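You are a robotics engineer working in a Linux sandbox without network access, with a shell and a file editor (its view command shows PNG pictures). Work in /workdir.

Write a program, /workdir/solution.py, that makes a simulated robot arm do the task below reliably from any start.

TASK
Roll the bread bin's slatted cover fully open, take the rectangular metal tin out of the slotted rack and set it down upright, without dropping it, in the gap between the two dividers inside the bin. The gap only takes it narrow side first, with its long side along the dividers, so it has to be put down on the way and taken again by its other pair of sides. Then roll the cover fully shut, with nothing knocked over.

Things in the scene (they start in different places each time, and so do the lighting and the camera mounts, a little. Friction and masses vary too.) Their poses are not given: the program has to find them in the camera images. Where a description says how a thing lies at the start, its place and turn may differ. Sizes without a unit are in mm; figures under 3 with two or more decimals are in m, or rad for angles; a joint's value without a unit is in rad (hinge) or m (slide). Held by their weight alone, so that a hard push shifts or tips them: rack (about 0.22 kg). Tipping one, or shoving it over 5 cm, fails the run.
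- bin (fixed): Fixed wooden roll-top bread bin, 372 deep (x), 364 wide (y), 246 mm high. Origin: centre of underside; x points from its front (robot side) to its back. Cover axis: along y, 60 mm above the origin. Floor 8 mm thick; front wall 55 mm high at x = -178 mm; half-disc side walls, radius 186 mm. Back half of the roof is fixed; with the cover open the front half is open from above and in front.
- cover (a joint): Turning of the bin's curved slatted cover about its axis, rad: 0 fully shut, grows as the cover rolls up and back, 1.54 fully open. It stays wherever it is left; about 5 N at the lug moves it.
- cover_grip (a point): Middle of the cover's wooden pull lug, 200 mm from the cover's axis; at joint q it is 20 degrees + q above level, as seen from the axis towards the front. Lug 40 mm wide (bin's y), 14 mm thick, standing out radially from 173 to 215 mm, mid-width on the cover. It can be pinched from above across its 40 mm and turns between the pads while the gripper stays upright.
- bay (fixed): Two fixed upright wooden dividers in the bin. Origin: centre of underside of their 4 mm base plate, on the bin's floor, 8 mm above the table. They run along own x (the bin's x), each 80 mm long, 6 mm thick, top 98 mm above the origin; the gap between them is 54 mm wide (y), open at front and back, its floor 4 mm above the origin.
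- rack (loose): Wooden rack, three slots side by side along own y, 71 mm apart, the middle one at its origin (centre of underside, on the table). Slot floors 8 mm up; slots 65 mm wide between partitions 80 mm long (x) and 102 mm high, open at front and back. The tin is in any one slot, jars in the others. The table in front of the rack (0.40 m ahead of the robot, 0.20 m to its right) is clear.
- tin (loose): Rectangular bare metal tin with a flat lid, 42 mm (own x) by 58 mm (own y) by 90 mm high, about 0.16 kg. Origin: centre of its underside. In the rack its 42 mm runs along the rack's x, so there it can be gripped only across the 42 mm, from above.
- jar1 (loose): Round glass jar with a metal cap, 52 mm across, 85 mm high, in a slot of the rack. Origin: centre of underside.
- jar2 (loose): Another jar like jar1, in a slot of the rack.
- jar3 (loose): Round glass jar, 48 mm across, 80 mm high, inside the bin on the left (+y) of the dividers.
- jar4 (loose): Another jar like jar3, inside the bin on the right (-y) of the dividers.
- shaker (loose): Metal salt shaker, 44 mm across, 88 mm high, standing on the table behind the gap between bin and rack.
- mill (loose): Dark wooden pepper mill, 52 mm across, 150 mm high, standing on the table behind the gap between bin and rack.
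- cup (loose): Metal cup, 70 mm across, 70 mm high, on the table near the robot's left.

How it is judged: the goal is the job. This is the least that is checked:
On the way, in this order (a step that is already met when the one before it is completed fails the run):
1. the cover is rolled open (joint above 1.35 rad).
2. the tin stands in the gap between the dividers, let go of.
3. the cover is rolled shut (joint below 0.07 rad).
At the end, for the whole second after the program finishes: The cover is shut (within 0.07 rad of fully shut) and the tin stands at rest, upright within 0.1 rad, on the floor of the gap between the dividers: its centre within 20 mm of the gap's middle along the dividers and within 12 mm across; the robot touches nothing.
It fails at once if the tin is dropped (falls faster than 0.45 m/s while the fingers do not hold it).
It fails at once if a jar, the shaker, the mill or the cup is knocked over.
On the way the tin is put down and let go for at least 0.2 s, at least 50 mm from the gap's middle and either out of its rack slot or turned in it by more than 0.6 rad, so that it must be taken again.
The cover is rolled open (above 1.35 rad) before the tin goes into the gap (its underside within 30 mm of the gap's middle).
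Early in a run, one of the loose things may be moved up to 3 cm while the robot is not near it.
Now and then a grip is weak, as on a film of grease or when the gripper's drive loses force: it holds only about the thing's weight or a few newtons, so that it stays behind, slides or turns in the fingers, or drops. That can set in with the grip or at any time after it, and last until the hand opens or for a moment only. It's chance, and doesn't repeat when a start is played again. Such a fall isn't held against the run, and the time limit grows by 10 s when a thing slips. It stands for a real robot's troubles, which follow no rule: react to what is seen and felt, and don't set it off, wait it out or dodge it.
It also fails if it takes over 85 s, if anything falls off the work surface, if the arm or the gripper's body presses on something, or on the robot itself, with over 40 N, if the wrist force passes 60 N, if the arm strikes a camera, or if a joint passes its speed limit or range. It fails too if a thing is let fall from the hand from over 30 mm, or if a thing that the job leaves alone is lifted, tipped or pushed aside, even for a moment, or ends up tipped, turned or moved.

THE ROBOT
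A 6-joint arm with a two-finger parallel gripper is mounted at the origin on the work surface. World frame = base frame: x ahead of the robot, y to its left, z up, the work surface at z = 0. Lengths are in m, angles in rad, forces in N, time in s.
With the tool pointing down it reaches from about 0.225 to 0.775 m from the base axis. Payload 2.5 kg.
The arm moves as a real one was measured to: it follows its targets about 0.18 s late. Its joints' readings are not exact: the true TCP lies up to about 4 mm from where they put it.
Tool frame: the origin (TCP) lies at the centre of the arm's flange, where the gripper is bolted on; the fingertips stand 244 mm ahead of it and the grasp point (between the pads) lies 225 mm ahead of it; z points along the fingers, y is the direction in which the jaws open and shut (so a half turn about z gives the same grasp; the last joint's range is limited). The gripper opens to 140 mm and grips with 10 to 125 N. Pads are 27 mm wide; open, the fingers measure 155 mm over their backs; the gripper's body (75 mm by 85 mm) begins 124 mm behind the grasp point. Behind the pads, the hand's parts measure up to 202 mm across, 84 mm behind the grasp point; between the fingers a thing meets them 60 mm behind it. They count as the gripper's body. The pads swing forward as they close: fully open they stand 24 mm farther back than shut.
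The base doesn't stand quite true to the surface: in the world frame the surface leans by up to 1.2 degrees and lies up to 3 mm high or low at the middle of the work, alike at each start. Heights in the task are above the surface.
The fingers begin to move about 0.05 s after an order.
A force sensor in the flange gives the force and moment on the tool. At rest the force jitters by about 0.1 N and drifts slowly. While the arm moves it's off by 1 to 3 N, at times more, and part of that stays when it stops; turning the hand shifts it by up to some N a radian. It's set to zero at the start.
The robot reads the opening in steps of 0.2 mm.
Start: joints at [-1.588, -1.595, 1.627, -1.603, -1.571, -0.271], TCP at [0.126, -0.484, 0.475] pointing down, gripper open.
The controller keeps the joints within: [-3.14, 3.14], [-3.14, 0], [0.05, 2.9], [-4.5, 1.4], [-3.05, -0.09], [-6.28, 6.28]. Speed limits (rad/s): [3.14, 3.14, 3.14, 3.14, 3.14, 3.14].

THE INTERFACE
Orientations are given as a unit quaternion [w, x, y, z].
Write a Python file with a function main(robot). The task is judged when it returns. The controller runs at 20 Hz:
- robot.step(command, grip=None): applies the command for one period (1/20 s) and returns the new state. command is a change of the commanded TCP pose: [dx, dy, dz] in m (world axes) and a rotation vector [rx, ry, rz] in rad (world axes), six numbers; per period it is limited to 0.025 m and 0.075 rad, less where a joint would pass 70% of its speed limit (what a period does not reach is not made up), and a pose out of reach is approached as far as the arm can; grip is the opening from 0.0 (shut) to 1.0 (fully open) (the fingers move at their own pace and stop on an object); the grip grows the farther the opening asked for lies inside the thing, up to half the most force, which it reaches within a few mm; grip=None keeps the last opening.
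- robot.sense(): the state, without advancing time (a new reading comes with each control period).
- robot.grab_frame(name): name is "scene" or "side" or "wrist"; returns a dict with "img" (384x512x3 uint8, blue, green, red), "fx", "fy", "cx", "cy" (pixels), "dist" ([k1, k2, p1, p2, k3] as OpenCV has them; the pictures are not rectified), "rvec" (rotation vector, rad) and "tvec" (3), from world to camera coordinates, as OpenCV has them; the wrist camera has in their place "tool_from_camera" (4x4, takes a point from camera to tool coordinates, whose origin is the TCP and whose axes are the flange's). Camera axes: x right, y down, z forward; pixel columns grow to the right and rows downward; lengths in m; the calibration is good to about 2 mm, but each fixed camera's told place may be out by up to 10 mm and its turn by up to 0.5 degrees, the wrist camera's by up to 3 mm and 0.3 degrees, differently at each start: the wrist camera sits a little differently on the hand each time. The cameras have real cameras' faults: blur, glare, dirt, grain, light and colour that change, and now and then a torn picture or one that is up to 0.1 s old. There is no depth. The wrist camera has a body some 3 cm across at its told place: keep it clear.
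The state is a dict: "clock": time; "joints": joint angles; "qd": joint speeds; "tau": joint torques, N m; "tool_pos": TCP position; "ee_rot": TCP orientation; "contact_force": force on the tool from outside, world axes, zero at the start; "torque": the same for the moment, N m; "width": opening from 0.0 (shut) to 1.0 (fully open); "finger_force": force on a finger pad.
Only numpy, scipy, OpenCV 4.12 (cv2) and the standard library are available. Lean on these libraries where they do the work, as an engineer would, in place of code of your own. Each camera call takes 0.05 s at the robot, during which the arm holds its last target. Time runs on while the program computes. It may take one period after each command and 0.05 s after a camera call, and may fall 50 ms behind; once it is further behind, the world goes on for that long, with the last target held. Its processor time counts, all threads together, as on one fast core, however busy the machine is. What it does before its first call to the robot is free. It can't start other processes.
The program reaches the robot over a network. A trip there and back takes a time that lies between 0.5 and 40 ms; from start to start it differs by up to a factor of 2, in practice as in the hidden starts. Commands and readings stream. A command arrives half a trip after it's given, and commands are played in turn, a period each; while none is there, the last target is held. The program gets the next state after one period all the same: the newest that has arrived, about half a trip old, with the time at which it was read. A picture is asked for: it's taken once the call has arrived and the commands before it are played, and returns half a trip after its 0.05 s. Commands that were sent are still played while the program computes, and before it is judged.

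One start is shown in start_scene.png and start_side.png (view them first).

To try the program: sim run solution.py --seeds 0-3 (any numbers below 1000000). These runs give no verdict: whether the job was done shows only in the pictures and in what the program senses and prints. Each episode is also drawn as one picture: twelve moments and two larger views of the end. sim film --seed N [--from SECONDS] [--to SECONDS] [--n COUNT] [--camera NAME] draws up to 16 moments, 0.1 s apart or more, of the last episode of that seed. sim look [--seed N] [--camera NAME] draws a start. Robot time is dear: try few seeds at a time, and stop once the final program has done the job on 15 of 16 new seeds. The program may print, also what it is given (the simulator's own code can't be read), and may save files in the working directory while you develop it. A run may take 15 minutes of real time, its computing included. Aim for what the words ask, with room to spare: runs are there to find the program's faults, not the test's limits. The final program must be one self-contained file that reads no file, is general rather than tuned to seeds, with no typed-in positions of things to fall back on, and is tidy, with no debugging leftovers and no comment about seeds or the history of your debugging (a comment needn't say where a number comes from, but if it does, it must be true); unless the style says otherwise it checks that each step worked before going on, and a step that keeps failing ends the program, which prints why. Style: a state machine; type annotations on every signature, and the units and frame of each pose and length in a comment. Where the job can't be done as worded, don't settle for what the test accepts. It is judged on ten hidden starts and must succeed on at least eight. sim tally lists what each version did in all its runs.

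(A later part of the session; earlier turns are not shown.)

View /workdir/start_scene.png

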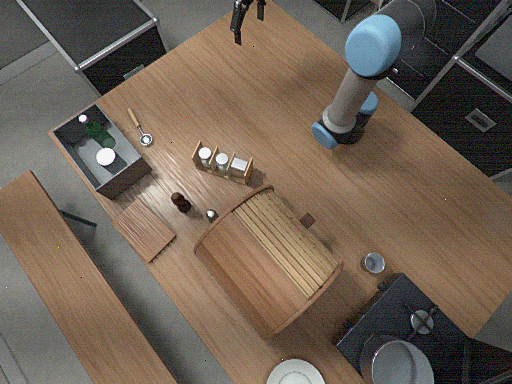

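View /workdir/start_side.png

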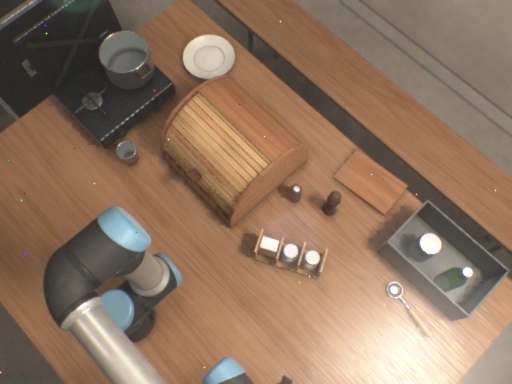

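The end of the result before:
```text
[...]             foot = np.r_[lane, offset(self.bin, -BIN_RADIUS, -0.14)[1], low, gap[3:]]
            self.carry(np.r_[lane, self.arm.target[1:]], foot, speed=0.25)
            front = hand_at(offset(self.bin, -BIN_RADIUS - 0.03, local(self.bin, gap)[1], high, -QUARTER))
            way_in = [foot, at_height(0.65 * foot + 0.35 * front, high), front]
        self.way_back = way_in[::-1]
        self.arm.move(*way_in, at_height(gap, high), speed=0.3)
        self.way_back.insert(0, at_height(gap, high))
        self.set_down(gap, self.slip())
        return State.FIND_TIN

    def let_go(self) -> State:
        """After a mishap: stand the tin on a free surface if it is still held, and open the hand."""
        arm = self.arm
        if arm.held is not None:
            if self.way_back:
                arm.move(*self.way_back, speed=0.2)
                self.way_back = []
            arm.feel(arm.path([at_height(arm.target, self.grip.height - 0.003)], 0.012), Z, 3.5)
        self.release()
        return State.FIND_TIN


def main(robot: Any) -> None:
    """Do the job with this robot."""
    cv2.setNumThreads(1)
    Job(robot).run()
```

```bash
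cd /workdir && wc solution.py && sed -n 1,420p solution.py
```

```bash
cd /workdir && sed -n 421,820p solution.py
```

```bash
cd /workdir && sed -n 821,1400p solution.py
```

```text
  890  5539 43884 solution.py
"""Put the tin from the rack into the roll-top bread bin.

Units are m, rad, N and s throughout.  The table frame is the robot's world frame, turned and
shifted slightly so that the table's surface is at z = 0.  Three kinds of pose are used:
  Place      [x, y, z, yaw]: a thing's origin and its turn about z, table frame.
  HandPose   [x, y, z, yaw, lean]: the grasp point, table frame; yaw is the heading of the
             tool's x axis; lean tips the fingers from straight down towards that axis.
  Transform  4x4 matrix; a_from_b takes a point from frame b to frame a.
Things are found by laying their known outlines on the edges in the pictures.
"""
from collections import Counter
from enum import Enum, auto
from typing import Any, Callable, Iterable, Iterator, NamedTuple, Sequence

import cv2
import numpy as np
from scipy.ndimage import uniform_filter1d
from scipy.optimize import least_squares
from scipy.spatial.transform import Rotation

Array = np.ndarray
Place = np.ndarray
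HandPose = np.ndarray
Transform = np.ndarray
# (n, 3, 3): for each sample of an outline its point (m), the outline's direction there,
# and the direction towards the brighter side.
Outline = np.ndarray

X, Y, Z = np.eye(3)
QUARTER = np.pi / 2

# Robot (m, tool frame).
PERIOD = 0.05  # s
GRASP_REACH = 0.225  # flange to grasp point
JAW_SPAN = 0.140  # full opening
HAND_HALF_SPAN = 0.065  # of the finger linkage along y, when the tin is held
JAW_PLAY = 0.018  # how much wider than a thing the jaws open to pass over it
SQUEEZE = 0.0018  # how far inside a thing the jaws are sent: firm, but slips before it jams
BUMP = 20.0  # N: more than this on a free move is a collision
FIRM = 12.0  # N on a pad: less than this is a weak grip
# What the open gripper hides in the wrist picture (pixels).
GRIPPER_SHADOW = np.array([
    (0, 248), (30, 228), (75, 225), (120, 203), (146, 203), (146, 260), (110, 295), (160, 313),
    (335, 313), (375, 295), (338, 260), (338, 203), (365, 203), (415, 240), (480, 248),
    (512, 290), (512, 384), (0, 384)])

# Calibration of the installation, from touching the table with the fingertips (world frame).
TABLE_HEIGHT = -0.0039  # m, under the base
TABLE_LEAN = (-0.0160, -0.0076, 0.0)  # rotation vector, rad
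# The part of the table that is searched: its middle (Place) and half its size (m, m).
WORK_MIDDLE = np.array([0.58, 0.0, 0.0, 0.0])
WORK_SPAN = (0.22, 0.40)
CLEAR_SPOT = np.array([0.40, -0.20, 0.0])  # m, table frame: where the task leaves room
LOOK_HEIGHT = 0.29  # m, table frame: with the grasp point here the open hand clears the bin

# Bin (m and rad, bin frame; angles are elevations seen from the cover's axis towards the front).
BIN_RADIUS = 0.186
BIN_HALF_WIDTH = 0.182
BIN_FLOOR = 0.008
AXIS = 0.060 * Z
ROOF_RADIUS = 0.183
ROOF_EDGE = 1.590  # as it shows, with the dark gap under it
COVER_RADIUS = 0.173
COVER_HALF_WIDTH = 0.167
COVER_OPEN = 1.54
AJAR = 0.15  # first guess at the joint of a cover that is about shut
LUG_ANGLE = np.radians(20)
LUG_WIDTH = 0.040
LUG_THICKNESS = 0.014
LUG_TIP = 0.213  # as its rounded end shows
PINCH_RADIUS = 0.205
PINCH_AHEAD = 0.009  # m, tool z: the lug is held this far past the grasp point, to clear the roof
PINCH_LEAN = 0.2  # rad: brings the open lug well within reach

# Bay, rack and tin (m, each in its own frame).
BOARD = (0.080, 0.006)  # top of a divider or partition
GAP_FLOOR = 0.004
DIVIDER_TOP = 0.098
DIVIDERS = (-0.030, 0.030)
SLOT_FLOOR = 0.008
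PARTITION_TOP = 0.102
SLOTS = 0.071 * np.array([-1, 0, 1])
PARTITIONS = 0.071 * np.array([-1.5, -0.5, 0.5, 1.5])
TIN_NARROW, TIN_WIDE, TIN_HEIGHT = 0.042, 0.058, 0.090
SLIP = 0.0025  # a held lid whose edge seems to move this far has slipped
SINK_PER_SLIP = 2.5  # how far the tin has sunk, per m that this edge seems to move
LID = (0.040, 0.056)  # as it shows, with its rounded rim


class Grip(NamedTuple):
    """A way to hold the tin (m and rad, tin frame)."""
    width: float  # between the pads
    height: float  # of the grasp point
    yaw: float  # of the tool's x axis


NARROW_GRIP = Grip(TIN_NARROW, 0.085, -QUARTER)  # high, so that the linkage stays above the mill
WIDE_GRIP = Grip(TIN_WIDE, 0.066, 0.0)


class StepFailed(Exception):
    """A step did not do what it should; the message says why."""


def require(condition: bool, complaint: str) -> None:
    """Fail the current step unless the condition holds."""
    if not condition:
        raise StepFailed(complaint)


# ------------------------------------------------------------------------------- geometry

def transform(shift: Sequence[float], rotvec: Sequence[float] = (0, 0, 0)) -> Transform:
    """Transform that turns by rotvec (rad) and then shifts (m)."""
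    matrix = np.eye(4)
    matrix[:3, :3] = cv2.Rodrigues(np.array(rotvec, float))[0]
    matrix[:3, 3] = shift
    return matrix


WORLD_FROM_TABLE = transform(TABLE_HEIGHT * Z, TABLE_LEAN)
TABLE_FROM_WORLD = np.linalg.inv(WORLD_FROM_TABLE)


def apply(a_from_b: Transform, points: Array) -> Array:
    """Points (m, frame b) in frame a."""
    return points @ a_from_b[:3, :3].T + a_from_b[:3, 3]


def frame_of(place: Place) -> Transform:
    """table_from_thing for a thing that stands at place."""
    return transform(place[:3], place[3] * Z)


def local(place: Place, point: Array) -> Array:
    """A point (m, table frame) in the frame of a thing that stands at place."""
    return apply(np.linalg.inv(frame_of(place)), point[:3])


def offset(place: Place, x: float = 0, y: float = 0, z: float = 0, yaw: float = 0) -> Place:
    """The place that lies at x, y, z (m) and yaw (rad) in the frame of the given one."""
    return np.r_[apply(frame_of(place), np.array([x, y, z])), place[3] + yaw]


def at_height(pose: Array, z: float) -> Array:
    """A place or hand pose, moved to the height z (m, table frame)."""
    return np.r_[pose[:2], z, pose[3:]]


def raised(pose: Array, z: float) -> Array:
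    """A place or hand pose, moved up by z (m, table frame)."""
    return at_height(pose, pose[2] + z)


def hand_at(place: Place) -> HandPose:
    """Upright hand pose with the grasp point at place and the tool's x along the place's x."""
    return np.r_[place[:4], 0]


def flange_of(pose: HandPose) -> Transform:
    """table_from_tool for a hand pose."""
    turn = Rotation.from_euler("ZXY", [pose[3], np.pi, pose[4]])
    return transform(pose[:3], turn.as_rotvec()) @ transform(-GRASP_REACH * Z)


def radial(angle: float) -> Array:
    """Unit vector (bin frame) from the cover's axis at an elevation (rad)."""
    return np.array([-np.cos(angle), 0, np.sin(angle)])


# ------------------------------------------------------------------------------- outlines

def moved(a_from_b: Transform, outline: Outline) -> Outline:
    """An outline (m, frame b) in frame a."""
    result = outline @ a_from_b[:3, :3].T
    result[:, 0] += a_from_b[:3, 3]
    return result


def line(start: Array, end: Array, bright: Array, count: int) -> Outline:
    """Samples of a straight edge (m, frame of the thing), leaving out its corners."""
    samples = np.empty((count, 3, 3))
    samples[:, 0] = start + (0.08 + 0.84 * (np.arange(count)[:, None] + 0.5) / count) * (end - start)
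    samples[:, 1] = (end - start) / np.linalg.norm(end - start)
    samples[:, 2] = bright
    return samples


def rectangle(centre: Array, size: Sequence[float], counts: Sequence[int]) -> Outline:
    """A bright level rectangle (m, frame of the thing), with counts samples along x and y."""
    a, b = size[0] / 2 * X, size[1] / 2 * Y
    return np.concatenate(
        [line(centre + s * b - a, centre + s * b + a, -s * Y, counts[0]) for s in (1, -1)]
        + [line(centre + s * a - b, centre + s * a + b, -s * X, counts[1]) for s in (1, -1)])


def boards_outline(positions: Sequence[float], top: float) -> Outline:
    """The pale tops, at height top, of boards that stand at positions along y (m, own frame)."""
    return np.concatenate([rectangle(y * Y + top * Z, BOARD, (8, 2)) for y in positions])


def lids_outline() -> Outline:
    """Rings round the three metal lids in the rack (m, rack frame)."""
    outward = [np.array([np.cos(angle), np.sin(angle), 0]) for angle in np.arange(8) * np.pi / 4]
    return np.array([[y * Y + 0.095 * Z + 0.025 * out, np.cross(Z, out), -out]
                     for y in SLOTS for out in outward])


def pads_outline() -> Outline:
    """The dark pads of the fully open gripper (m, tool frame)."""
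    edges = []
    for side in (Y, -Y):
        tip = 0.220 * Z + JAW_SPAN / 2 * side
        near, far, back = tip + 0.0131 * X, tip - 0.0126 * X, 0.0062 * side
        edges += [line(near, far, Z, 10), line(far, far - 0.03 * Z, -X, 10),
                  line(near, near + back, Z, 3), line(near + back, near + back - 0.04 * Z, X, 10)]
    return np.concatenate(edges)


def cross_line(radius: float, angle: float, bright: Array, count: int) -> Outline:
    """An edge across the cover at a radius (m) and elevation (rad), bin frame."""
    middle, half = AXIS + radius * radial(angle), COVER_HALF_WIDTH * Y
    return line(middle - half, middle + half, bright, count)


def lug_outline(joint: float, eye: Array) -> Outline:
    """Silhouette of the dark lug with the cover at joint (rad), seen from eye (m, bin frame)."""
    angle = LUG_ANGLE + joint
    root = ROOF_RADIUS if angle > ROOF_EDGE else COVER_RADIUS
    corners = np.array([AXIS + radius * radial(angle) + side * LUG_THICKNESS / 2 * radial(angle + QUARTER)
                        for radius in (root, LUG_TIP) for side in (1, -1)])
    bearing = np.arctan2(corners[:, 0] - eye[0], eye[2] - corners[:, 2])
    front, back, half = corners[bearing.argmin()], corners[bearing.argmax()], LUG_WIDTH / 2 * Y
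    return np.concatenate([line(front + half, back + half, Y, 6), line(front - half, back - half, -Y, 6),
                           line(front - half, front + half, -X, 8), line(back - half, back + half, X, 8)])


def cover_outline() -> Outline:
    """The two sides of the pale cover, about shut, and the roof's edge above it (m, bin frame)."""
    sides = [[AXIS + COVER_RADIUS * radial(angle) + s * COVER_HALF_WIDTH * Y, radial(angle + QUARTER), -s * Y]
             for s in (1, -1) for angle in np.linspace(0.6, 1.5, 14)]
    return np.concatenate([sides, cross_line(ROOF_RADIUS, ROOF_EDGE, -X, 24)])


COVER_OUTLINE = cover_outline()
BAY_OUTLINE = boards_outline(DIVIDERS, DIVIDER_TOP)
RACK_OUTLINE = boards_outline(PARTITIONS, PARTITION_TOP)
TIN_OUTLINE = rectangle(TIN_HEIGHT * Z, LID, (7, 9))


# ------------------------------------------------------------------------------- vision

class View:
    """An undistorted picture with the pose of its camera."""

    def __init__(self, frame: dict[str, Any], camera_from_table: Transform) -> None:
        self.matrix = np.array([[frame["fx"], 0, frame["cx"]], [0, frame["fy"], frame["cy"]], [0, 0, 1]])
        self.camera_from_table = camera_from_table
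        self.eye = np.linalg.inv(camera_from_table)[:3, 3]  # m, table frame
        image = cv2.undistort(frame["img"], self.matrix, frame["dist"]).astype(np.float32)
        blue, green, red = cv2.split(cv2.GaussianBlur(image, (0, 0), 0.7) + 8)
        solid = np.ones((7, 7))  # closing with this wipes out the lines between the slats
        self.channels = {  # scaled so that a step of 1 is a clear edge
            "light": np.sqrt(green),
            # the cover from the redder wood round it, even in shade
            "pale": cv2.morphologyEx(0.3 * np.sqrt(green) + 10 * np.log(green / red), cv2.MORPH_CLOSE, solid),
            # any other wood from the lug, even in glare
            "warm": np.sqrt(cv2.morphologyEx(np.maximum(red + green - 2 * blue, 0) + 8, cv2.MORPH_CLOSE, solid)),
            # a metal lid from wood, which its own sides mirror too
            "metal": 0.25 * np.sqrt(blue) + 5 * np.log(blue / red)}

    def hide(self, polygon: Array) -> None:
        """Leave a part of the picture (pixels) out of all measurements."""
        hidden = cv2.fillPoly(np.zeros(self.channels["light"].shape, np.uint8), [polygon], 1) > 0
        for channel in self.channels.values():
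            channel[hidden] = np.nan

    def project(self, points: Array) -> Array:
        """Pixels of points (m, table frame)."""
        rays = apply(self.camera_from_table, points) @ self.matrix.T
        return rays[..., :2] / rays[..., 2:]

    def sample(self, channel: str, pixels: Array) -> Array:
        """Values at an (n, m, 2) array of pixels; NaN where nothing is seen."""
        return cv2.remap(self.channels[channel], pixels.astype(np.float32), None, cv2.INTER_LINEAR,
                         borderValue=np.nan)

    def contrast(self, channel: str, outline: Outline, spread: float, shifts: Array) -> Array:
        """How well (-1 to 1) an outline shows after each of the shifts (m, table frame).

        The picture is compared spread (m) to either side of the outline.
        """
        ray_shifts = (self.matrix @ self.camera_from_table[:3, :3] @ shifts.T).astype(np.float32)
        sides = []
        for sign in (1, -1):
            points = apply(self.camera_from_table, outline[:, 0] + sign * spread * outline[:, 2])
            u, v, depth = map(np.add.outer, ray_shifts, (self.matrix @ points.T).astype(np.float32))
            sides.append(self.sample(channel, cv2.merge([u / depth, v / depth])))
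        return cv2.patchNaNs(np.tanh(sides[0] - sides[1]), 0).mean(axis=1)

    def match(self, channel: str, outline: Outline, reach: float) -> tuple[Array, Array, Array]:
        """The strongest edge within reach (pixels) across each sample of an outline (table frame).

        Returns its pixel, its normal, and whether there was one.
        """
        pixels = self.project(outline[:, 0])
        along, bright = (self.project(outline[:, 0] + 1e-3 * outline[:, k]) - pixels for k in (1, 2))
        along /= np.linalg.norm(along, axis=1, keepdims=True)
        normal = along[:, ::-1] * (1, -1)
        normal *= np.sign(np.sum(normal * bright, axis=1, keepdims=True))
        steps = np.arange(-reach - 1, reach + 1.1, 0.25)
        across = pixels[:, None] + steps[:, None] * normal[:, None]
        profile = np.mean([self.sample(channel, across + k * along[:, None]) for k in (-1, 0, 1)], axis=0)
        rise = np.nan_to_num(profile[:, 8:] - profile[:, :-8])
        best = rise.argmax(axis=1)
        found = (rise.max(axis=1) > 0.4) & (best > 0) & (best < rise.shape[1] - 1)
        return pixels + steps[4:-4][best, None] * normal, normal, found & np.isfinite(profile).all(axis=1)


def search(views: Sequence[View], channel: str, outline: Outline, centre: Place,
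           span: Sequence[float], step: float, yaw_step: float = 0.02) -> tuple[Place, float]:
    """The place at which an outline (m, own frame) shows best, and its contrast there.

    The grid reaches span (m, m, rad; along the centre's own x, y and yaw) to either side
    of centre, in steps of step (m) and yaw_step (rad).
    """
    xs, ys, yaws = (size * np.arange(-round(half / size), round(half / size) + 1)
                    for half, size in zip(span, (step, step, yaw_step)))
    shifts = np.stack(np.meshgrid(xs, ys, [0]), axis=-1).reshape(-1, 3) @ frame_of(centre)[:3, :3].T
    scores = np.array([
        np.mean([view.contrast(channel, moved(frame_of(offset(centre, yaw=yaw)), outline), step, shifts)
                 for view in views], axis=0) for yaw in yaws])
    turn, shift = np.unravel_index(scores.argmax(), scores.shape)
    return centre + np.r_[shifts[shift], yaws[turn]], float(scores.max())


def fit(views: Sequence[View], channel: str, model: Callable[[Array, View], Outline], guess: Array,
        doubt: Sequence[float], reaches: Sequence[float] = (3, 2, 1.5)) -> tuple[Array, float]:
    """Parameters that lay model's outline (m, table frame) on the edges in the views.

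    doubt is the standard deviation of each parameter about guess.  Also returns the share
    of the outline that lies within a pixel of an edge, in the view that shows it best.
    """
    change = np.zeros(len(guess))  # in units of doubt
    for reach in reaches:
        matches = [view.match(channel, model(guess + change * doubt, view), reach) for view in views]

        def misses(trial: Array) -> list[Array]:
            return [np.sum((view.project(model(guess + trial * doubt, view)[:, 0]) - pixels) * normal, axis=1)[found]
                    for view, (pixels, normal, found) in zip(views, matches)]

        change = least_squares(lambda trial: np.concatenate([*misses(trial), trial / 2]), change,
                               loss="soft_l1", f_scale=0.5, max_nfev=5).x
    share = max(np.sum(np.abs(miss) < 1) for miss in misses(change)) / len(matches[0][0])
    return guess + change * doubt, float(share)


def fit_place(views: Sequence[View], channel: str, outline: Outline, guess: Place,
              height_doubt: float = 0.003, reaches: Sequence[float] = (3, 2, 1.5)) -> tuple[Place, float]:
    """Refine the place of a thing whose height is known, and tell what share of it was seen.

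    Its apparent height may be out by height_doubt (m), which takes up the error in the
    camera's scale, and its bright parts may look swollen.
    """
    def model(p: Array, _: View) -> Outline:
        swollen = outline.copy()
        swollen[:, 0] -= p[4] * outline[:, 2]
        return moved(frame_of(p), swollen)

    found, share = fit(views, channel, model, np.r_[guess, 0], (0.004, 0.004, height_doubt, 0.05, 0.0007), reaches)
    return at_height(found[:4], guess[2]), share


def fit_tin(views: Sequence[View], guess: Place) -> tuple[Place, float]:
    """Refine the place of the upright tin, whose lid is too small to tell its distance by."""
    return fit_place(views, "metal", TIN_OUTLINE, guess, 1e-5, (4, 2.5, 1.5))


# ------------------------------------------------------------------------------- robot

class Arm:
    """Moves the hand along smooth, force-guarded paths and takes the pictures."""

    def __init__(self, robot: Any) -> None:
        self.robot = robot
        self.state = robot.sense()
        self.target = np.array([0, 0, 0, -QUARTER, 0])  # the commanded HandPose
        self.target = self.pose()
        self.sent = WORLD_FROM_TABLE @ self.flange()  # the commanded world_from_tool
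        self.mount_error = np.eye(4)  # told wrist camera frame from the true one
        self.held: float | None = None  # width (m) of what is between the pads

    def flange(self) -> Transform:
        """The measured table_from_tool."""
        turn = Rotation.from_quat(self.state["ee_rot"], scalar_first=True)
        return TABLE_FROM_WORLD @ transform(self.state["tool_pos"], turn.as_rotvec())

    def pose(self) -> HandPose:
        """The measured hand pose."""
        flange = self.flange()
        yaw = np.arctan2(flange[0, 1], -flange[1, 1])
        yaw += 2 * np.pi * np.round((self.target[3] - yaw) / (2 * np.pi))
        return np.r_[apply(flange, GRASP_REACH * Z), yaw, np.arcsin(flange[2, 0])]

    def force(self) -> Array:
        """Force on the tool (N, table frame)."""
        return TABLE_FROM_WORLD[:3, :3] @ self.state["contact_force"]

    def opening(self) -> float:
        """Distance between the pads (m)."""
        return self.state["width"] * JAW_SPAN

    def step(self, pose: HandPose, opening: float | None = None) -> None:
        """Command a hand pose, and an opening (m) if given, for one period."""
        flange = WORLD_FROM_TABLE @ flange_of(pose)
        turn = cv2.Rodrigues(flange[:3, :3] @ self.sent[:3, :3].T)[0].ravel()
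        grip = None if opening is None else opening / JAW_SPAN
        self.state = self.robot.step(np.r_[flange[:3, 3] - self.sent[:3, 3], turn], grip)
        self.target, self.sent = pose.copy(), flange
```

```text
    def path(self, poses: Sequence[HandPose], speed: float) -> Array:
        """One hand pose a period through poses, with rounded corners, at up to speed (m/s)."""
        corners = np.array([self.target, *poses])
        legs = np.diff(corners, axis=0)
        travel = np.linalg.norm(legs[:, :3], axis=1) + GRASP_REACH * np.abs(legs[:, 4])
        turn = np.linalg.norm(legs[:, 3:], axis=1)
        times = np.r_[0, np.cumsum(np.maximum(travel / speed, turn / 1.3) + 1e-6)]
        window = 5 if speed > 0.1 else 1
        ticks = PERIOD * np.arange(1 - window // 2, np.ceil(times[-1] / PERIOD) + window // 2 + 1)
        straight = np.stack([np.interp(ticks, times, column) for column in corners.T], axis=1)
        return uniform_filter1d(straight, window, axis=0, mode="nearest")

    def follow(self, path: Iterable[HandPose], limit: float = BUMP, opening: float | None = None,
               firm: bool = False) -> None:
        """Command one pose a period, with the jaws going to opening (m) if that is given.

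        Stops and fails at a push of over limit (N), when a held thing is lost and, if firm
        is set, as soon as the grip weakens.
        """
        rest = self.force()
        for pose in path:
            self.step(pose, opening)
            push = self.force() - rest
            if np.linalg.norm(push) > limit:
                self.halt(0.002 * push / np.linalg.norm(push))
                raise StepFailed(f"the hand met a force of {np.linalg.norm(push):.0f} N")
            if self.held is not None and self.empty():
                self.held = None
                self.halt(np.zeros(3))
                raise StepFailed("the grip was lost")
            if firm and self.state["finger_force"] < FIRM:
                self.halt(np.zeros(3))
                raise StepFailed("the grip has gone weak")

    def move(self, *poses: HandPose, speed: float = 0.38, limit: float = BUMP, opening: float | None = None,
             firm: bool = False, wait: bool = True) -> None:
        """Follow a path through poses at up to speed (m/s); wait for the arm unless told not to."""
        self.follow(self.path(poses, speed), limit, opening, firm)
        if wait:
            self.follow(self.catch_up(), limit, opening, firm)

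    def catch_up(self) -> Iterator[HandPose]:
        """The present target, for as long as the arm is still on its way to it."""
        for _ in range(16):
            if np.all(np.abs(self.pose() - self.target) < (3e-4, 3e-4, 3e-4, 2e-3, 2e-3)):
                return
            yield self.target

    def halt(self, back: Array) -> None:
        """Take the target back to where the hand is, shifted by back (m, table frame)."""
        stop = self.pose() + np.r_[back, 0, 0]
        lead = np.abs(stop - self.target) / (0.013, 0.013, 0.013, 0.05, 0.02)  # periods needed
        for pose in np.linspace(self.target, stop, int(lead.max()) + 2)[1:]:
            self.step(pose)

    def feel(self, path: Iterable[HandPose], against: Array, limit: float) -> bool:
        """Follow a slow path; tell whether a force of limit (N) along against (table frame) stopped it."""
        rest = self.force()
        for pose in path:
            self.follow([pose])
            if (self.force() - rest) @ against > limit:
                self.halt(0.0002 * against)
                return True
        return False

    def set_jaws(self, opening: float) -> None:
        """Send the fingers to an opening (m), and wait until they stop."""
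        self.held = None
        for count in range(25):
            before = self.opening()
            self.step(self.target, opening)
            if abs(self.opening() - opening) < 0.0004 or (count >= 3 and abs(self.opening() - before) < 0.0003):
                return

    def grasp(self, width: float) -> None:
        """Close the fingers on something of this width (m)."""
        self.set_jaws(width - SQUEEZE)
        self.step(self.target)
        require(self.state["finger_force"] > FIRM and abs(self.opening() - width) < 0.004,
                "the fingers closed without a firm grip")
        self.held = width

    def empty(self) -> bool:
        """Whether the fingers have closed past where the held thing was."""
        return self.state["finger_force"] < 2 and self.opening() < self.held - SQUEEZE + 0.0005

    def fixed_view(self, name: str) -> View:
        """A picture from a fixed camera."""
        frame = self.robot.grab_frame(name)
        return View(frame, transform(frame["tvec"], frame["rvec"]) @ WORLD_FROM_TABLE)

    def wrist_view(self) -> View:
        """A picture from the wrist camera."""
        frame = self.robot.grab_frame("wrist")
        self.state = self.robot.sense()
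        view = View(frame, np.linalg.inv(self.flange() @ frame["tool_from_camera"] @ self.mount_error))
        if self.opening() > 0.95 * JAW_SPAN:
            view.hide(GRIPPER_SHADOW)
        return view

    def look(self) -> list[View]:
        """Two wrist pictures of the arm at rest, since either may be torn or stale."""
        return [self.wrist_view(), self.wrist_view()]

    def calibrate_wrist(self) -> None:
        """Correct the wrist camera's told mount by where it sees the open pads."""
        frames = [self.robot.grab_frame("wrist") for _ in range(2)]
        views = [View(frame, np.eye(4)) for frame in frames]
        pads = moved(np.linalg.inv(frames[0]["tool_from_camera"]), pads_outline())  # told camera frame
        start, _ = search(views, "light", pads, np.zeros(4), (0.006, 0.006, 0), 0.001)
        error, share = fit(views, "light", lambda p, _: moved(transform(p[:3], p[3:]), pads),
                           np.r_[start[:3], 0, 0, 0], [0.002] * 6)
        require(share > 0.5, "the wrist camera does not see the pads")
        self.mount_error = np.linalg.inv(transform(error[:3], error[3:]))


# ------------------------------------------------------------------------------- task

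class State(Enum):
    """The steps of the job; each is done by the method of Job that has its name."""
    SURVEY = auto()
    FIND_BIN = auto()
    OPEN_COVER = auto()
    FIND_GAP = auto()
    FIND_RACK = auto()
    TAKE_FROM_RACK = auto()
    FIND_TIN = auto()
    PUT_IN_GAP = auto()
    LET_GO = auto()
    SHUT_COVER = auto()
    DONE = auto()


# Where to go on after a state has failed; the other states are simply tried again.
AFTER_FAILURE = {State.TAKE_FROM_RACK: State.LET_GO, State.PUT_IN_GAP: State.LET_GO}
MAX_FAILURES = 4  # of any one state


class Job:
    """The state machine: each state is a method that checks its work and returns the next state."""

    def __init__(self, robot: Any) -> None:
        self.arm = Arm(robot)
        self.bin: Place
        self.bay: Place
        self.rack: Place
        self.tin: Place  # where it was last seen or let go
        self.joint = AJAR  # rad: the cover, as last seen
        self.grip = NARROW_GRIP  # how the tin was last taken
        self.lid_at = 0.0  # m, tool x: where the lid was seen just after it was taken
        self.way_back: list[HandPose] = []  # leads the held tin to just above a free surface

    def run(self) -> None:
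        """Work through the states; a state that keeps failing ends the program."""
        state, failures = State.SURVEY, Counter()
        while state is not State.DONE:
            self.report(state.name)
            try:
                state = getattr(self, state.name.lower())()
            except StepFailed as reason:
                self.report(f"{state.name} failed: {reason}")
                failures[state] += 1
                if failures[state] == MAX_FAILURES:
                    self.report(f"giving up: {state.name} failed {MAX_FAILURES} times")
                    return
                state = AFTER_FAILURE.get(state, state)
        self.report("done: the tin stands in the gap and the cover is shut")

    def report(self, text: str) -> None:
        """Print a line with the robot's time."""
        print(f"{self.arm.state['clock']:5.1f} s  {text}")

    # --- finding the bin

    def survey(self) -> State:
        """Find the bin and the rack roughly, with the fixed cameras."""
        views = [self.arm.fixed_view(name) for name in ("scene", "side")]
        self.arm.calibrate_wrist()
        self.bin, bin_score = search(views, "pale", COVER_OUTLINE, WORK_MIDDLE, (*WORK_SPAN, 0.4), 0.008, 0.05)
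        self.rack, rack_score = search(views, "metal", lids_outline(), WORK_MIDDLE, (*WORK_SPAN, 0.7), 0.008, 0.1)
        require(bin_score > 0.4, "the bin is not in sight")
        require(rack_score > 0.45, "the rack is not in sight")
        return State.FIND_BIN

    def find_bin(self) -> State:
        """Measure the bin and its cover with the wrist camera, from above and from in front."""
        arm = self.arm
        arm.move(at_height(arm.target, 0.33), hand_at(offset(self.bin, -0.13, 0, 0.37)))
        views = arm.look()
        place, score = search(views, "pale", COVER_OUTLINE, self.bin, (0.036, 0.036, 0.12), 0.003)
        place, share = fit(views, "pale", lambda p, _: moved(frame_of(p), COVER_OUTLINE), place,
                           (0.004, 0.004, 0.001, 0.03), (4, 3, 2))
        require(score > 0.4 and share > 0.4, "the cover is not where the fixed cameras saw it")
        self.bin, self.joint = at_height(place, 0), AJAR
        arm.move(at_height(self.before_lug(), 0.30), self.before_lug())
        views += arm.look()

        def model(p: Array, view: View) -> Outline:
            return moved(frame_of(p), np.concatenate([COVER_OUTLINE, lug_outline(p[4], local(p, view.eye))]))

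        found, share = fit(views, "pale", model, np.r_[self.bin, self.see_joint(views[2:])],
                           (0.002, 0.002, 0.002, 0.01, 0.02))
        require(share > 0.4, "the two views of the cover disagree")
        self.bin, self.joint = at_height(found[:4], 0), found[4]
        return State.OPEN_COVER

    # --- the cover

    def at_lug(self, joint: float) -> HandPose:
        """The hand pose that pinches the lug with the cover at joint (rad)."""
        fingers = np.array([np.sin(PINCH_LEAN), 0, -np.cos(PINCH_LEAN)])  # bin frame
        point = AXIS + PINCH_RADIUS * radial(LUG_ANGLE + joint) - PINCH_AHEAD * fingers  # bin frame
        return np.r_[offset(self.bin, *point), PINCH_LEAN]

    def over_lug(self) -> HandPose:
        """The hand pose from which the lug is approached."""
        return raised(self.at_lug(self.joint), 0.05)

    def before_lug(self) -> HandPose:
        """The hand pose from which the lug is seen against the cover or the roof."""
        return np.r_[offset(self.over_lug()[:4], -0.08 * np.cos(self.joint)), PINCH_LEAN]

    def see_joint(self, views: Sequence[View]) -> float:
        """The cover's joint (rad), near the last one known, from its lug and its front edge."""
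        def model(p: Array, view: View) -> Outline:
            edge = cross_line(COVER_RADIUS, p[0], X, 16)
            return moved(frame_of(self.bin), np.concatenate([edge, lug_outline(p[0], local(self.bin, view.eye))]))

        joints = np.arange(max(self.joint - 0.35, -0.09), min(self.joint + 0.35, COVER_OPEN + 0.09), 0.01)
        channels = ("warm", "pale")
        scores = np.array([[views[-1].contrast(channel, model([joint], views[-1]), 0.0035, np.zeros((1, 3)))[0]
                            for channel in channels] for joint in joints])
        best = scores.sum(axis=1).argmax()
        joint, share = fit(views, channels[scores[best].argmax()], model, joints[[best]], [0.03], (5, 3))
        require(scores[best].max() > 0.35, "the lug is not in sight")
        return float(joint[0])

    def pull_lug(self, goal: float, way: int) -> bool:
        """Pinch the lug and lead it to goal (rad); tell whether the end stop was felt.

        way is 1 to open and -1 to shut.  The lug rolls between the pads, so the hand gives
        way to forces across the arc.
        """
        arm = self.arm
        arm.move(self.over_lug(), opening=LUG_WIDTH + JAW_PLAY, wait=False)
        arm.move(self.at_lug(self.joint), speed=0.12, opening=LUG_WIDTH + JAW_PLAY)
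        rest = arm.force()
        arm.grasp(LUG_WIDTH)
        table_from_bin = frame_of(self.bin)[:3, :3]
        give = np.zeros(2)  # m: outwards from the axis, and along the bin's y
        # Pinched end on, the lug turns about its tip: this far (m, bin frame) from the pinch.
        start, pivot = radial(LUG_ANGLE + self.joint), (LUG_TIP - PINCH_RADIUS) * np.sin(self.joint) ** 2

        def yielding(joints: Array) -> Iterator[HandPose]:
            for joint in joints:
                self.joint = joint
                across = np.array([radial(LUG_ANGLE + joint), Y]) @ table_from_bin.T
                push = across @ (arm.force() - rest)
                give[:] = np.clip(give + 2e-5 * (push - np.clip(push, -2, 2)), (-0.003, -0.008), 0.008)
                shift = give @ across + pivot * (across[0] - table_from_bin @ start)
                yield self.at_lug(joint) + np.r_[shift, 0, 0]

        near = goal - 0.045 * way
        steady = np.linspace(self.joint, near, int(abs(near - self.joint) / 0.03) + 2)
        arm.follow(yielding(uniform_filter1d(np.pad(steady, (2, 6), "edge"), 5, mode="nearest")), limit=35)
        back = -way * table_from_bin @ radial(LUG_ANGLE + goal + QUARTER)
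        hit = arm.feel(yielding(np.arange(near, goal + 0.09 * way, 0.0022 * way)), back, 5)
        return hit

    def roll_cover(self, goal: float, way: int) -> None:
        """Roll the cover to its end stop at goal (rad), let go, and see where it stays."""
        try:
            stopped = self.pull_lug(goal, way)
        finally:
            self.arm.set_jaws(LUG_WIDTH + JAW_PLAY)
            self.arm.move(raised(self.arm.target, 0.04), self.before_lug(), speed=0.25, opening=JAW_SPAN)
            self.joint = self.see_joint(self.arm.look())
        require(stopped, "the cover's end stop was not felt")
        require((goal - self.joint) * way < 0.055, f"the cover stayed at {self.joint:.2f} rad")

    def open_cover(self) -> State:
        """Roll the cover fully open."""
        self.roll_cover(COVER_OPEN, 1)
        return State.FIND_GAP

    def shut_cover(self) -> State:
        """Roll the cover fully shut."""
        hover = self.over_lug()
        self.arm.move(at_height(self.arm.target, hover[2]), hover, wait=False)
        self.roll_cover(0.0, -1)
        return State.DONE

    # --- finding the gap, the rack and the tin

    def find_gap(self) -> State:
        """Measure the dividers, with the hand turned as it will be when it brings the tin."""
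        self.arm.move(hand_at(offset(self.bin, -0.11, 0, LOOK_HEIGHT, -QUARTER)))
        views = self.arm.look()
        bay, score = search(views, "light", BAY_OUTLINE, offset(self.bin, -0.09, 0, BIN_FLOOR), (0.06, 0.12, 0), 0.002)
        self.bay, share = fit_place(views, "light", BAY_OUTLINE, bay)
        self.bay[3] = self.bin[3]
        require(score > 0.5 and share > 0.5, "the dividers are not in sight")
        return State.FIND_RACK

    def find_rack(self) -> State:
        """Measure the rack, and find the slot that holds the tin."""
        self.arm.move(hand_at(offset(self.rack, z=LOOK_HEIGHT, yaw=-QUARTER)), opening=JAW_SPAN)
        views = self.arm.look()
        rack, _ = search(views[1:], "metal", lids_outline(), self.rack, (0.06, 0.06, 0.4), 0.006, 0.1)
        rack, score = search(views[1:], "light", RACK_OUTLINE, rack, (0.024, 0.016, 0.2), 0.002)
        self.rack, share = fit_place(views, "light", RACK_OUTLINE, rack)
        require(score > 0.5 and share > 0.5, "the rack's partitions are not in sight")
        slots = [search(views, "metal", TIN_OUTLINE, offset(self.rack, 0, y, SLOT_FLOOR), (0.036, 0.004, 0.15), 0.002, 0.05)
                 for y in SLOTS]
        tin, contrast = max(slots, key=lambda slot: slot[1])
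        self.tin, share = fit_tin(views, tin)
        require(contrast > 0.7 and share > 0.75, "the tin is in none of the slots")
        return State.TAKE_FROM_RACK

    def in_bin(self, place: Array, margin: float = 0) -> bool:
        """Whether a place (table frame) is over the bin, or within margin (m) of that."""
        return bool(np.all(np.abs(local(self.bin, place)[:2]) < BIN_RADIUS + margin))

    def standing(self, place: Place) -> Place:
        """A place moved onto the surface under it: the gap's floor, the bin's floor or the table."""
        in_gap = np.all(np.abs(local(self.bay, place)[:2]) < (BOARD[0] / 2, DIVIDERS[1]))
        return at_height(place, BIN_FLOOR * self.in_bin(place) + GAP_FLOOR * in_gap)

    def find_tin(self) -> State:
        """Rise from the tin, see where it stands, and choose what is to be done with it."""
        arm = self.arm
        height = LOOK_HEIGHT if self.in_bin(self.tin, 0.1) else 0.18
        if np.all(np.abs(local(self.rack, self.tin)[:2]) < (0.05, PARTITIONS[-1])):
            arm.move(at_height(arm.target, LOOK_HEIGHT), wait=False)
            return State.FIND_RACK
        arm.move(at_height(arm.target, height), wait=False)
        arm.move(hand_at(at_height(self.tin, height)), opening=JAW_SPAN)
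        views = arm.look()
        tin = self.standing(self.tin)
        for span, yaw_step in (((0.02, 0.02, 0.2), 0.05), ((0.1, 0.1, QUARTER), 0.08)):  # close by, then all round
            found, score = search(views[1:], "metal", TIN_OUTLINE, tin, span, 0.002, yaw_step)
            found, share = fit_tin(views, self.standing(found))
            if score > 0.7 and share > 0.75:
                self.tin = found
                in_place = np.all(np.abs(local(self.bay, found)[:2]) < (0.012, 0.008))
                return State.SHUT_COVER if in_place else State.PUT_IN_GAP
        raise StepFailed("no upright tin is in sight")

    # --- handling the tin

    def see_lid(self) -> float:
        """How far the held lid's far edge seems out of place (m, tool x); infinite if it is not seen.

        The camera sees that edge at a slant, so it moves whether the tin turns or sinks.
        """
        views = [self.arm.wrist_view()]
        hand = offset(self.arm.pose()[:4], z=-self.grip.height)
        lid = moved(transform((0, 0, 0), -self.grip.yaw * Z), rectangle(TIN_HEIGHT * Z, LID, (12, 14)))
        edge = lid[lid[:, 2] @ X > 0.5]
        seen, score = search(views, "metal", edge, offset(hand, 0.006), (0.01, 0, 0), 0.002)
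        shift, _ = fit(views, "metal", lambda p, _: moved(frame_of(offset(hand, p[0])), edge),
                       local(hand, seen)[:1], [0.004], (4, 2.5))
        return float(shift[0]) if score > 0.3 else np.inf

    def slip(self) -> float:
        """How far the lid seems to have moved (m, tool x); a second picture must confirm a slip."""
        shift = self.see_lid() - self.lid_at
        return shift if abs(shift) < SLIP else min(shift, self.see_lid() - self.lid_at, key=abs)

    def pick(self, grip: Grip) -> None:
        """Come down on the tin and grasp it."""
        self.grip, self.way_back = grip, []
        hand = hand_at(offset(self.tin, z=grip.height, yaw=grip.yaw))
        self.arm.move(at_height(hand, max(self.arm.target[2] - 0.05, hand[2] + 0.09)), raised(hand, 0.055),
                      opening=grip.width + JAW_PLAY, wait=False)
        self.arm.move(hand, speed=0.15, limit=12)
        self.arm.grasp(grip.width)
        self.lid_at = float(np.median([self.see_lid() for _ in range(3)]))
        require(abs(self.lid_at) < 0.0045, "the tin does not sit squarely in the fingers")

    def carry(self, *poses: HandPose, speed: float, limit: float = BUMP) -> float:
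        """Carry the tin through poses at up to speed (m/s); return its slip, which must be small."""
        self.arm.move(*poses, speed=speed, limit=limit, firm=True)
        slip = self.slip()
        require(abs(slip) < SLIP, "the tin has slipped in the fingers")
        return slip

    def release(self) -> None:
        """Open the fingers, noting where the tin is left."""
        self.tin = offset(self.arm.target[:4], z=-self.grip.height, yaw=-self.grip.yaw)
        self.arm.set_jaws(self.grip.width + JAW_PLAY)

    def set_down(self, hand: HandPose, slip: float) -> None:
        """Lower the tin until it stands: at this hand pose, or higher after a slip (m, tool x)."""
        self.arm.move(raised(hand, 0.004 + SINK_PER_SLIP * np.clip(slip, 0, 0.014)), speed=0.12, limit=10)
        landed = self.arm.feel(self.arm.path([raised(hand, -0.005)], 0.008), Z, 3.5)
        self.way_back = []
        require(landed, "the tin was not felt to land")
        self.release()
```

```text
    def take_from_rack(self) -> State:
        """Take the tin out of its slot and stand it on the clear table in front of the rack.

        It leaves by the slot's open front, so that it is never far above the table, unless
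        the bin is in the way of that.
        """
        self.tin[3] = self.rack[3]
        self.pick(NARROW_GRIP)

        def holding(x: float, y: float, z: float) -> HandPose:
            """The hand pose that has the tin's underside at x, y, z (m, rack frame)."""
            return hand_at(offset(self.rack, x, y, z + self.grip.height, self.grip.yaw))

        x, y, _ = local(self.rack, self.tin)
        slot, outside, low, high = SLOTS[np.abs(SLOTS - y).argmin()], -0.09, 0.017, PARTITION_TOP + 0.02
        spot = np.minimum(local(self.rack, CLEAR_SPOT)[:2], (-0.14, np.inf))
        room = -local(self.bin, offset(self.rack, outside - HAND_HALF_SPAN, slot))[1] - BIN_HALF_WIDTH
        self.carry(holding(x, slot, low), speed=0.06, limit=10)
        if room > 0.045:
            self.arm.move(holding(outside, slot, low), speed=0.12, limit=10, wait=False)
        else:
            self.way_back = [holding(x, slot, low)]
            self.arm.move(holding(x, slot, high), speed=0.15, limit=10, wait=False)
            self.way_back = [holding(*spot, high), holding(*spot, 0.04)]
            self.arm.move(*self.way_back, speed=0.25, wait=False)
            self.way_back = []
        self.set_down(holding(*spot, 0), self.carry(holding(*spot, low), speed=0.2))
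        return State.FIND_TIN

    def put_in_gap(self) -> State:
        """Take the tin by its other pair of sides and stand it between the dividers.

        It travels low over the table as far as the bin, and enters along the dividers.
        """
        self.pick(WIDE_GRIP)
        gap = hand_at(offset(self.bay, z=GAP_FLOOR + self.grip.height, yaw=-QUARTER))
        low, high = self.arm.target[2] + 0.02, gap[2] + DIVIDER_TOP + 0.015
        self.carry(at_height(self.arm.target, low), speed=0.08, limit=10)
        if self.in_bin(self.tin):
            way_in = [self.arm.target, at_height(self.arm.target, high)]
        else:
            corners = ([offset(self.bin, -BIN_RADIUS, -BIN_HALF_WIDTH)]
                       + [offset(self.rack, -BOARD[0] / 2, y) for y in PARTITIONS[[0, -1]]])
            lane = min(self.tin[0], *(corner[0] - 0.075 for corner in corners))  # m, table x: clear of both
            foot = np.r_[lane, offset(self.bin, -BIN_RADIUS, -0.14)[1], low, gap[3:]]
            self.carry(np.r_[lane, self.arm.target[1:]], foot, speed=0.25)
            front = hand_at(offset(self.bin, -BIN_RADIUS - 0.03, local(self.bin, gap)[1], high, -QUARTER))
            way_in = [foot, at_height(0.65 * foot + 0.35 * front, high), front]
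        self.way_back = way_in[::-1]
        self.arm.move(*way_in, at_height(gap, high), speed=0.3)
        self.way_back.insert(0, at_height(gap, high))
        self.set_down(gap, self.slip())
        return State.FIND_TIN

    def let_go(self) -> State:
        """After a mishap: stand the tin on a free surface if it is still held, and open the hand."""
        arm = self.arm
        if arm.held is not None:
            if self.way_back:
                arm.move(*self.way_back, speed=0.2)
                self.way_back = []
            arm.feel(arm.path([at_height(arm.target, self.grip.height - 0.003)], 0.012), Z, 3.5)
        self.release()
        return State.FIND_TIN


def main(robot: Any) -> None:
    """Do the job with this robot."""
    cv2.setNumThreads(1)
    Job(robot).run()
```

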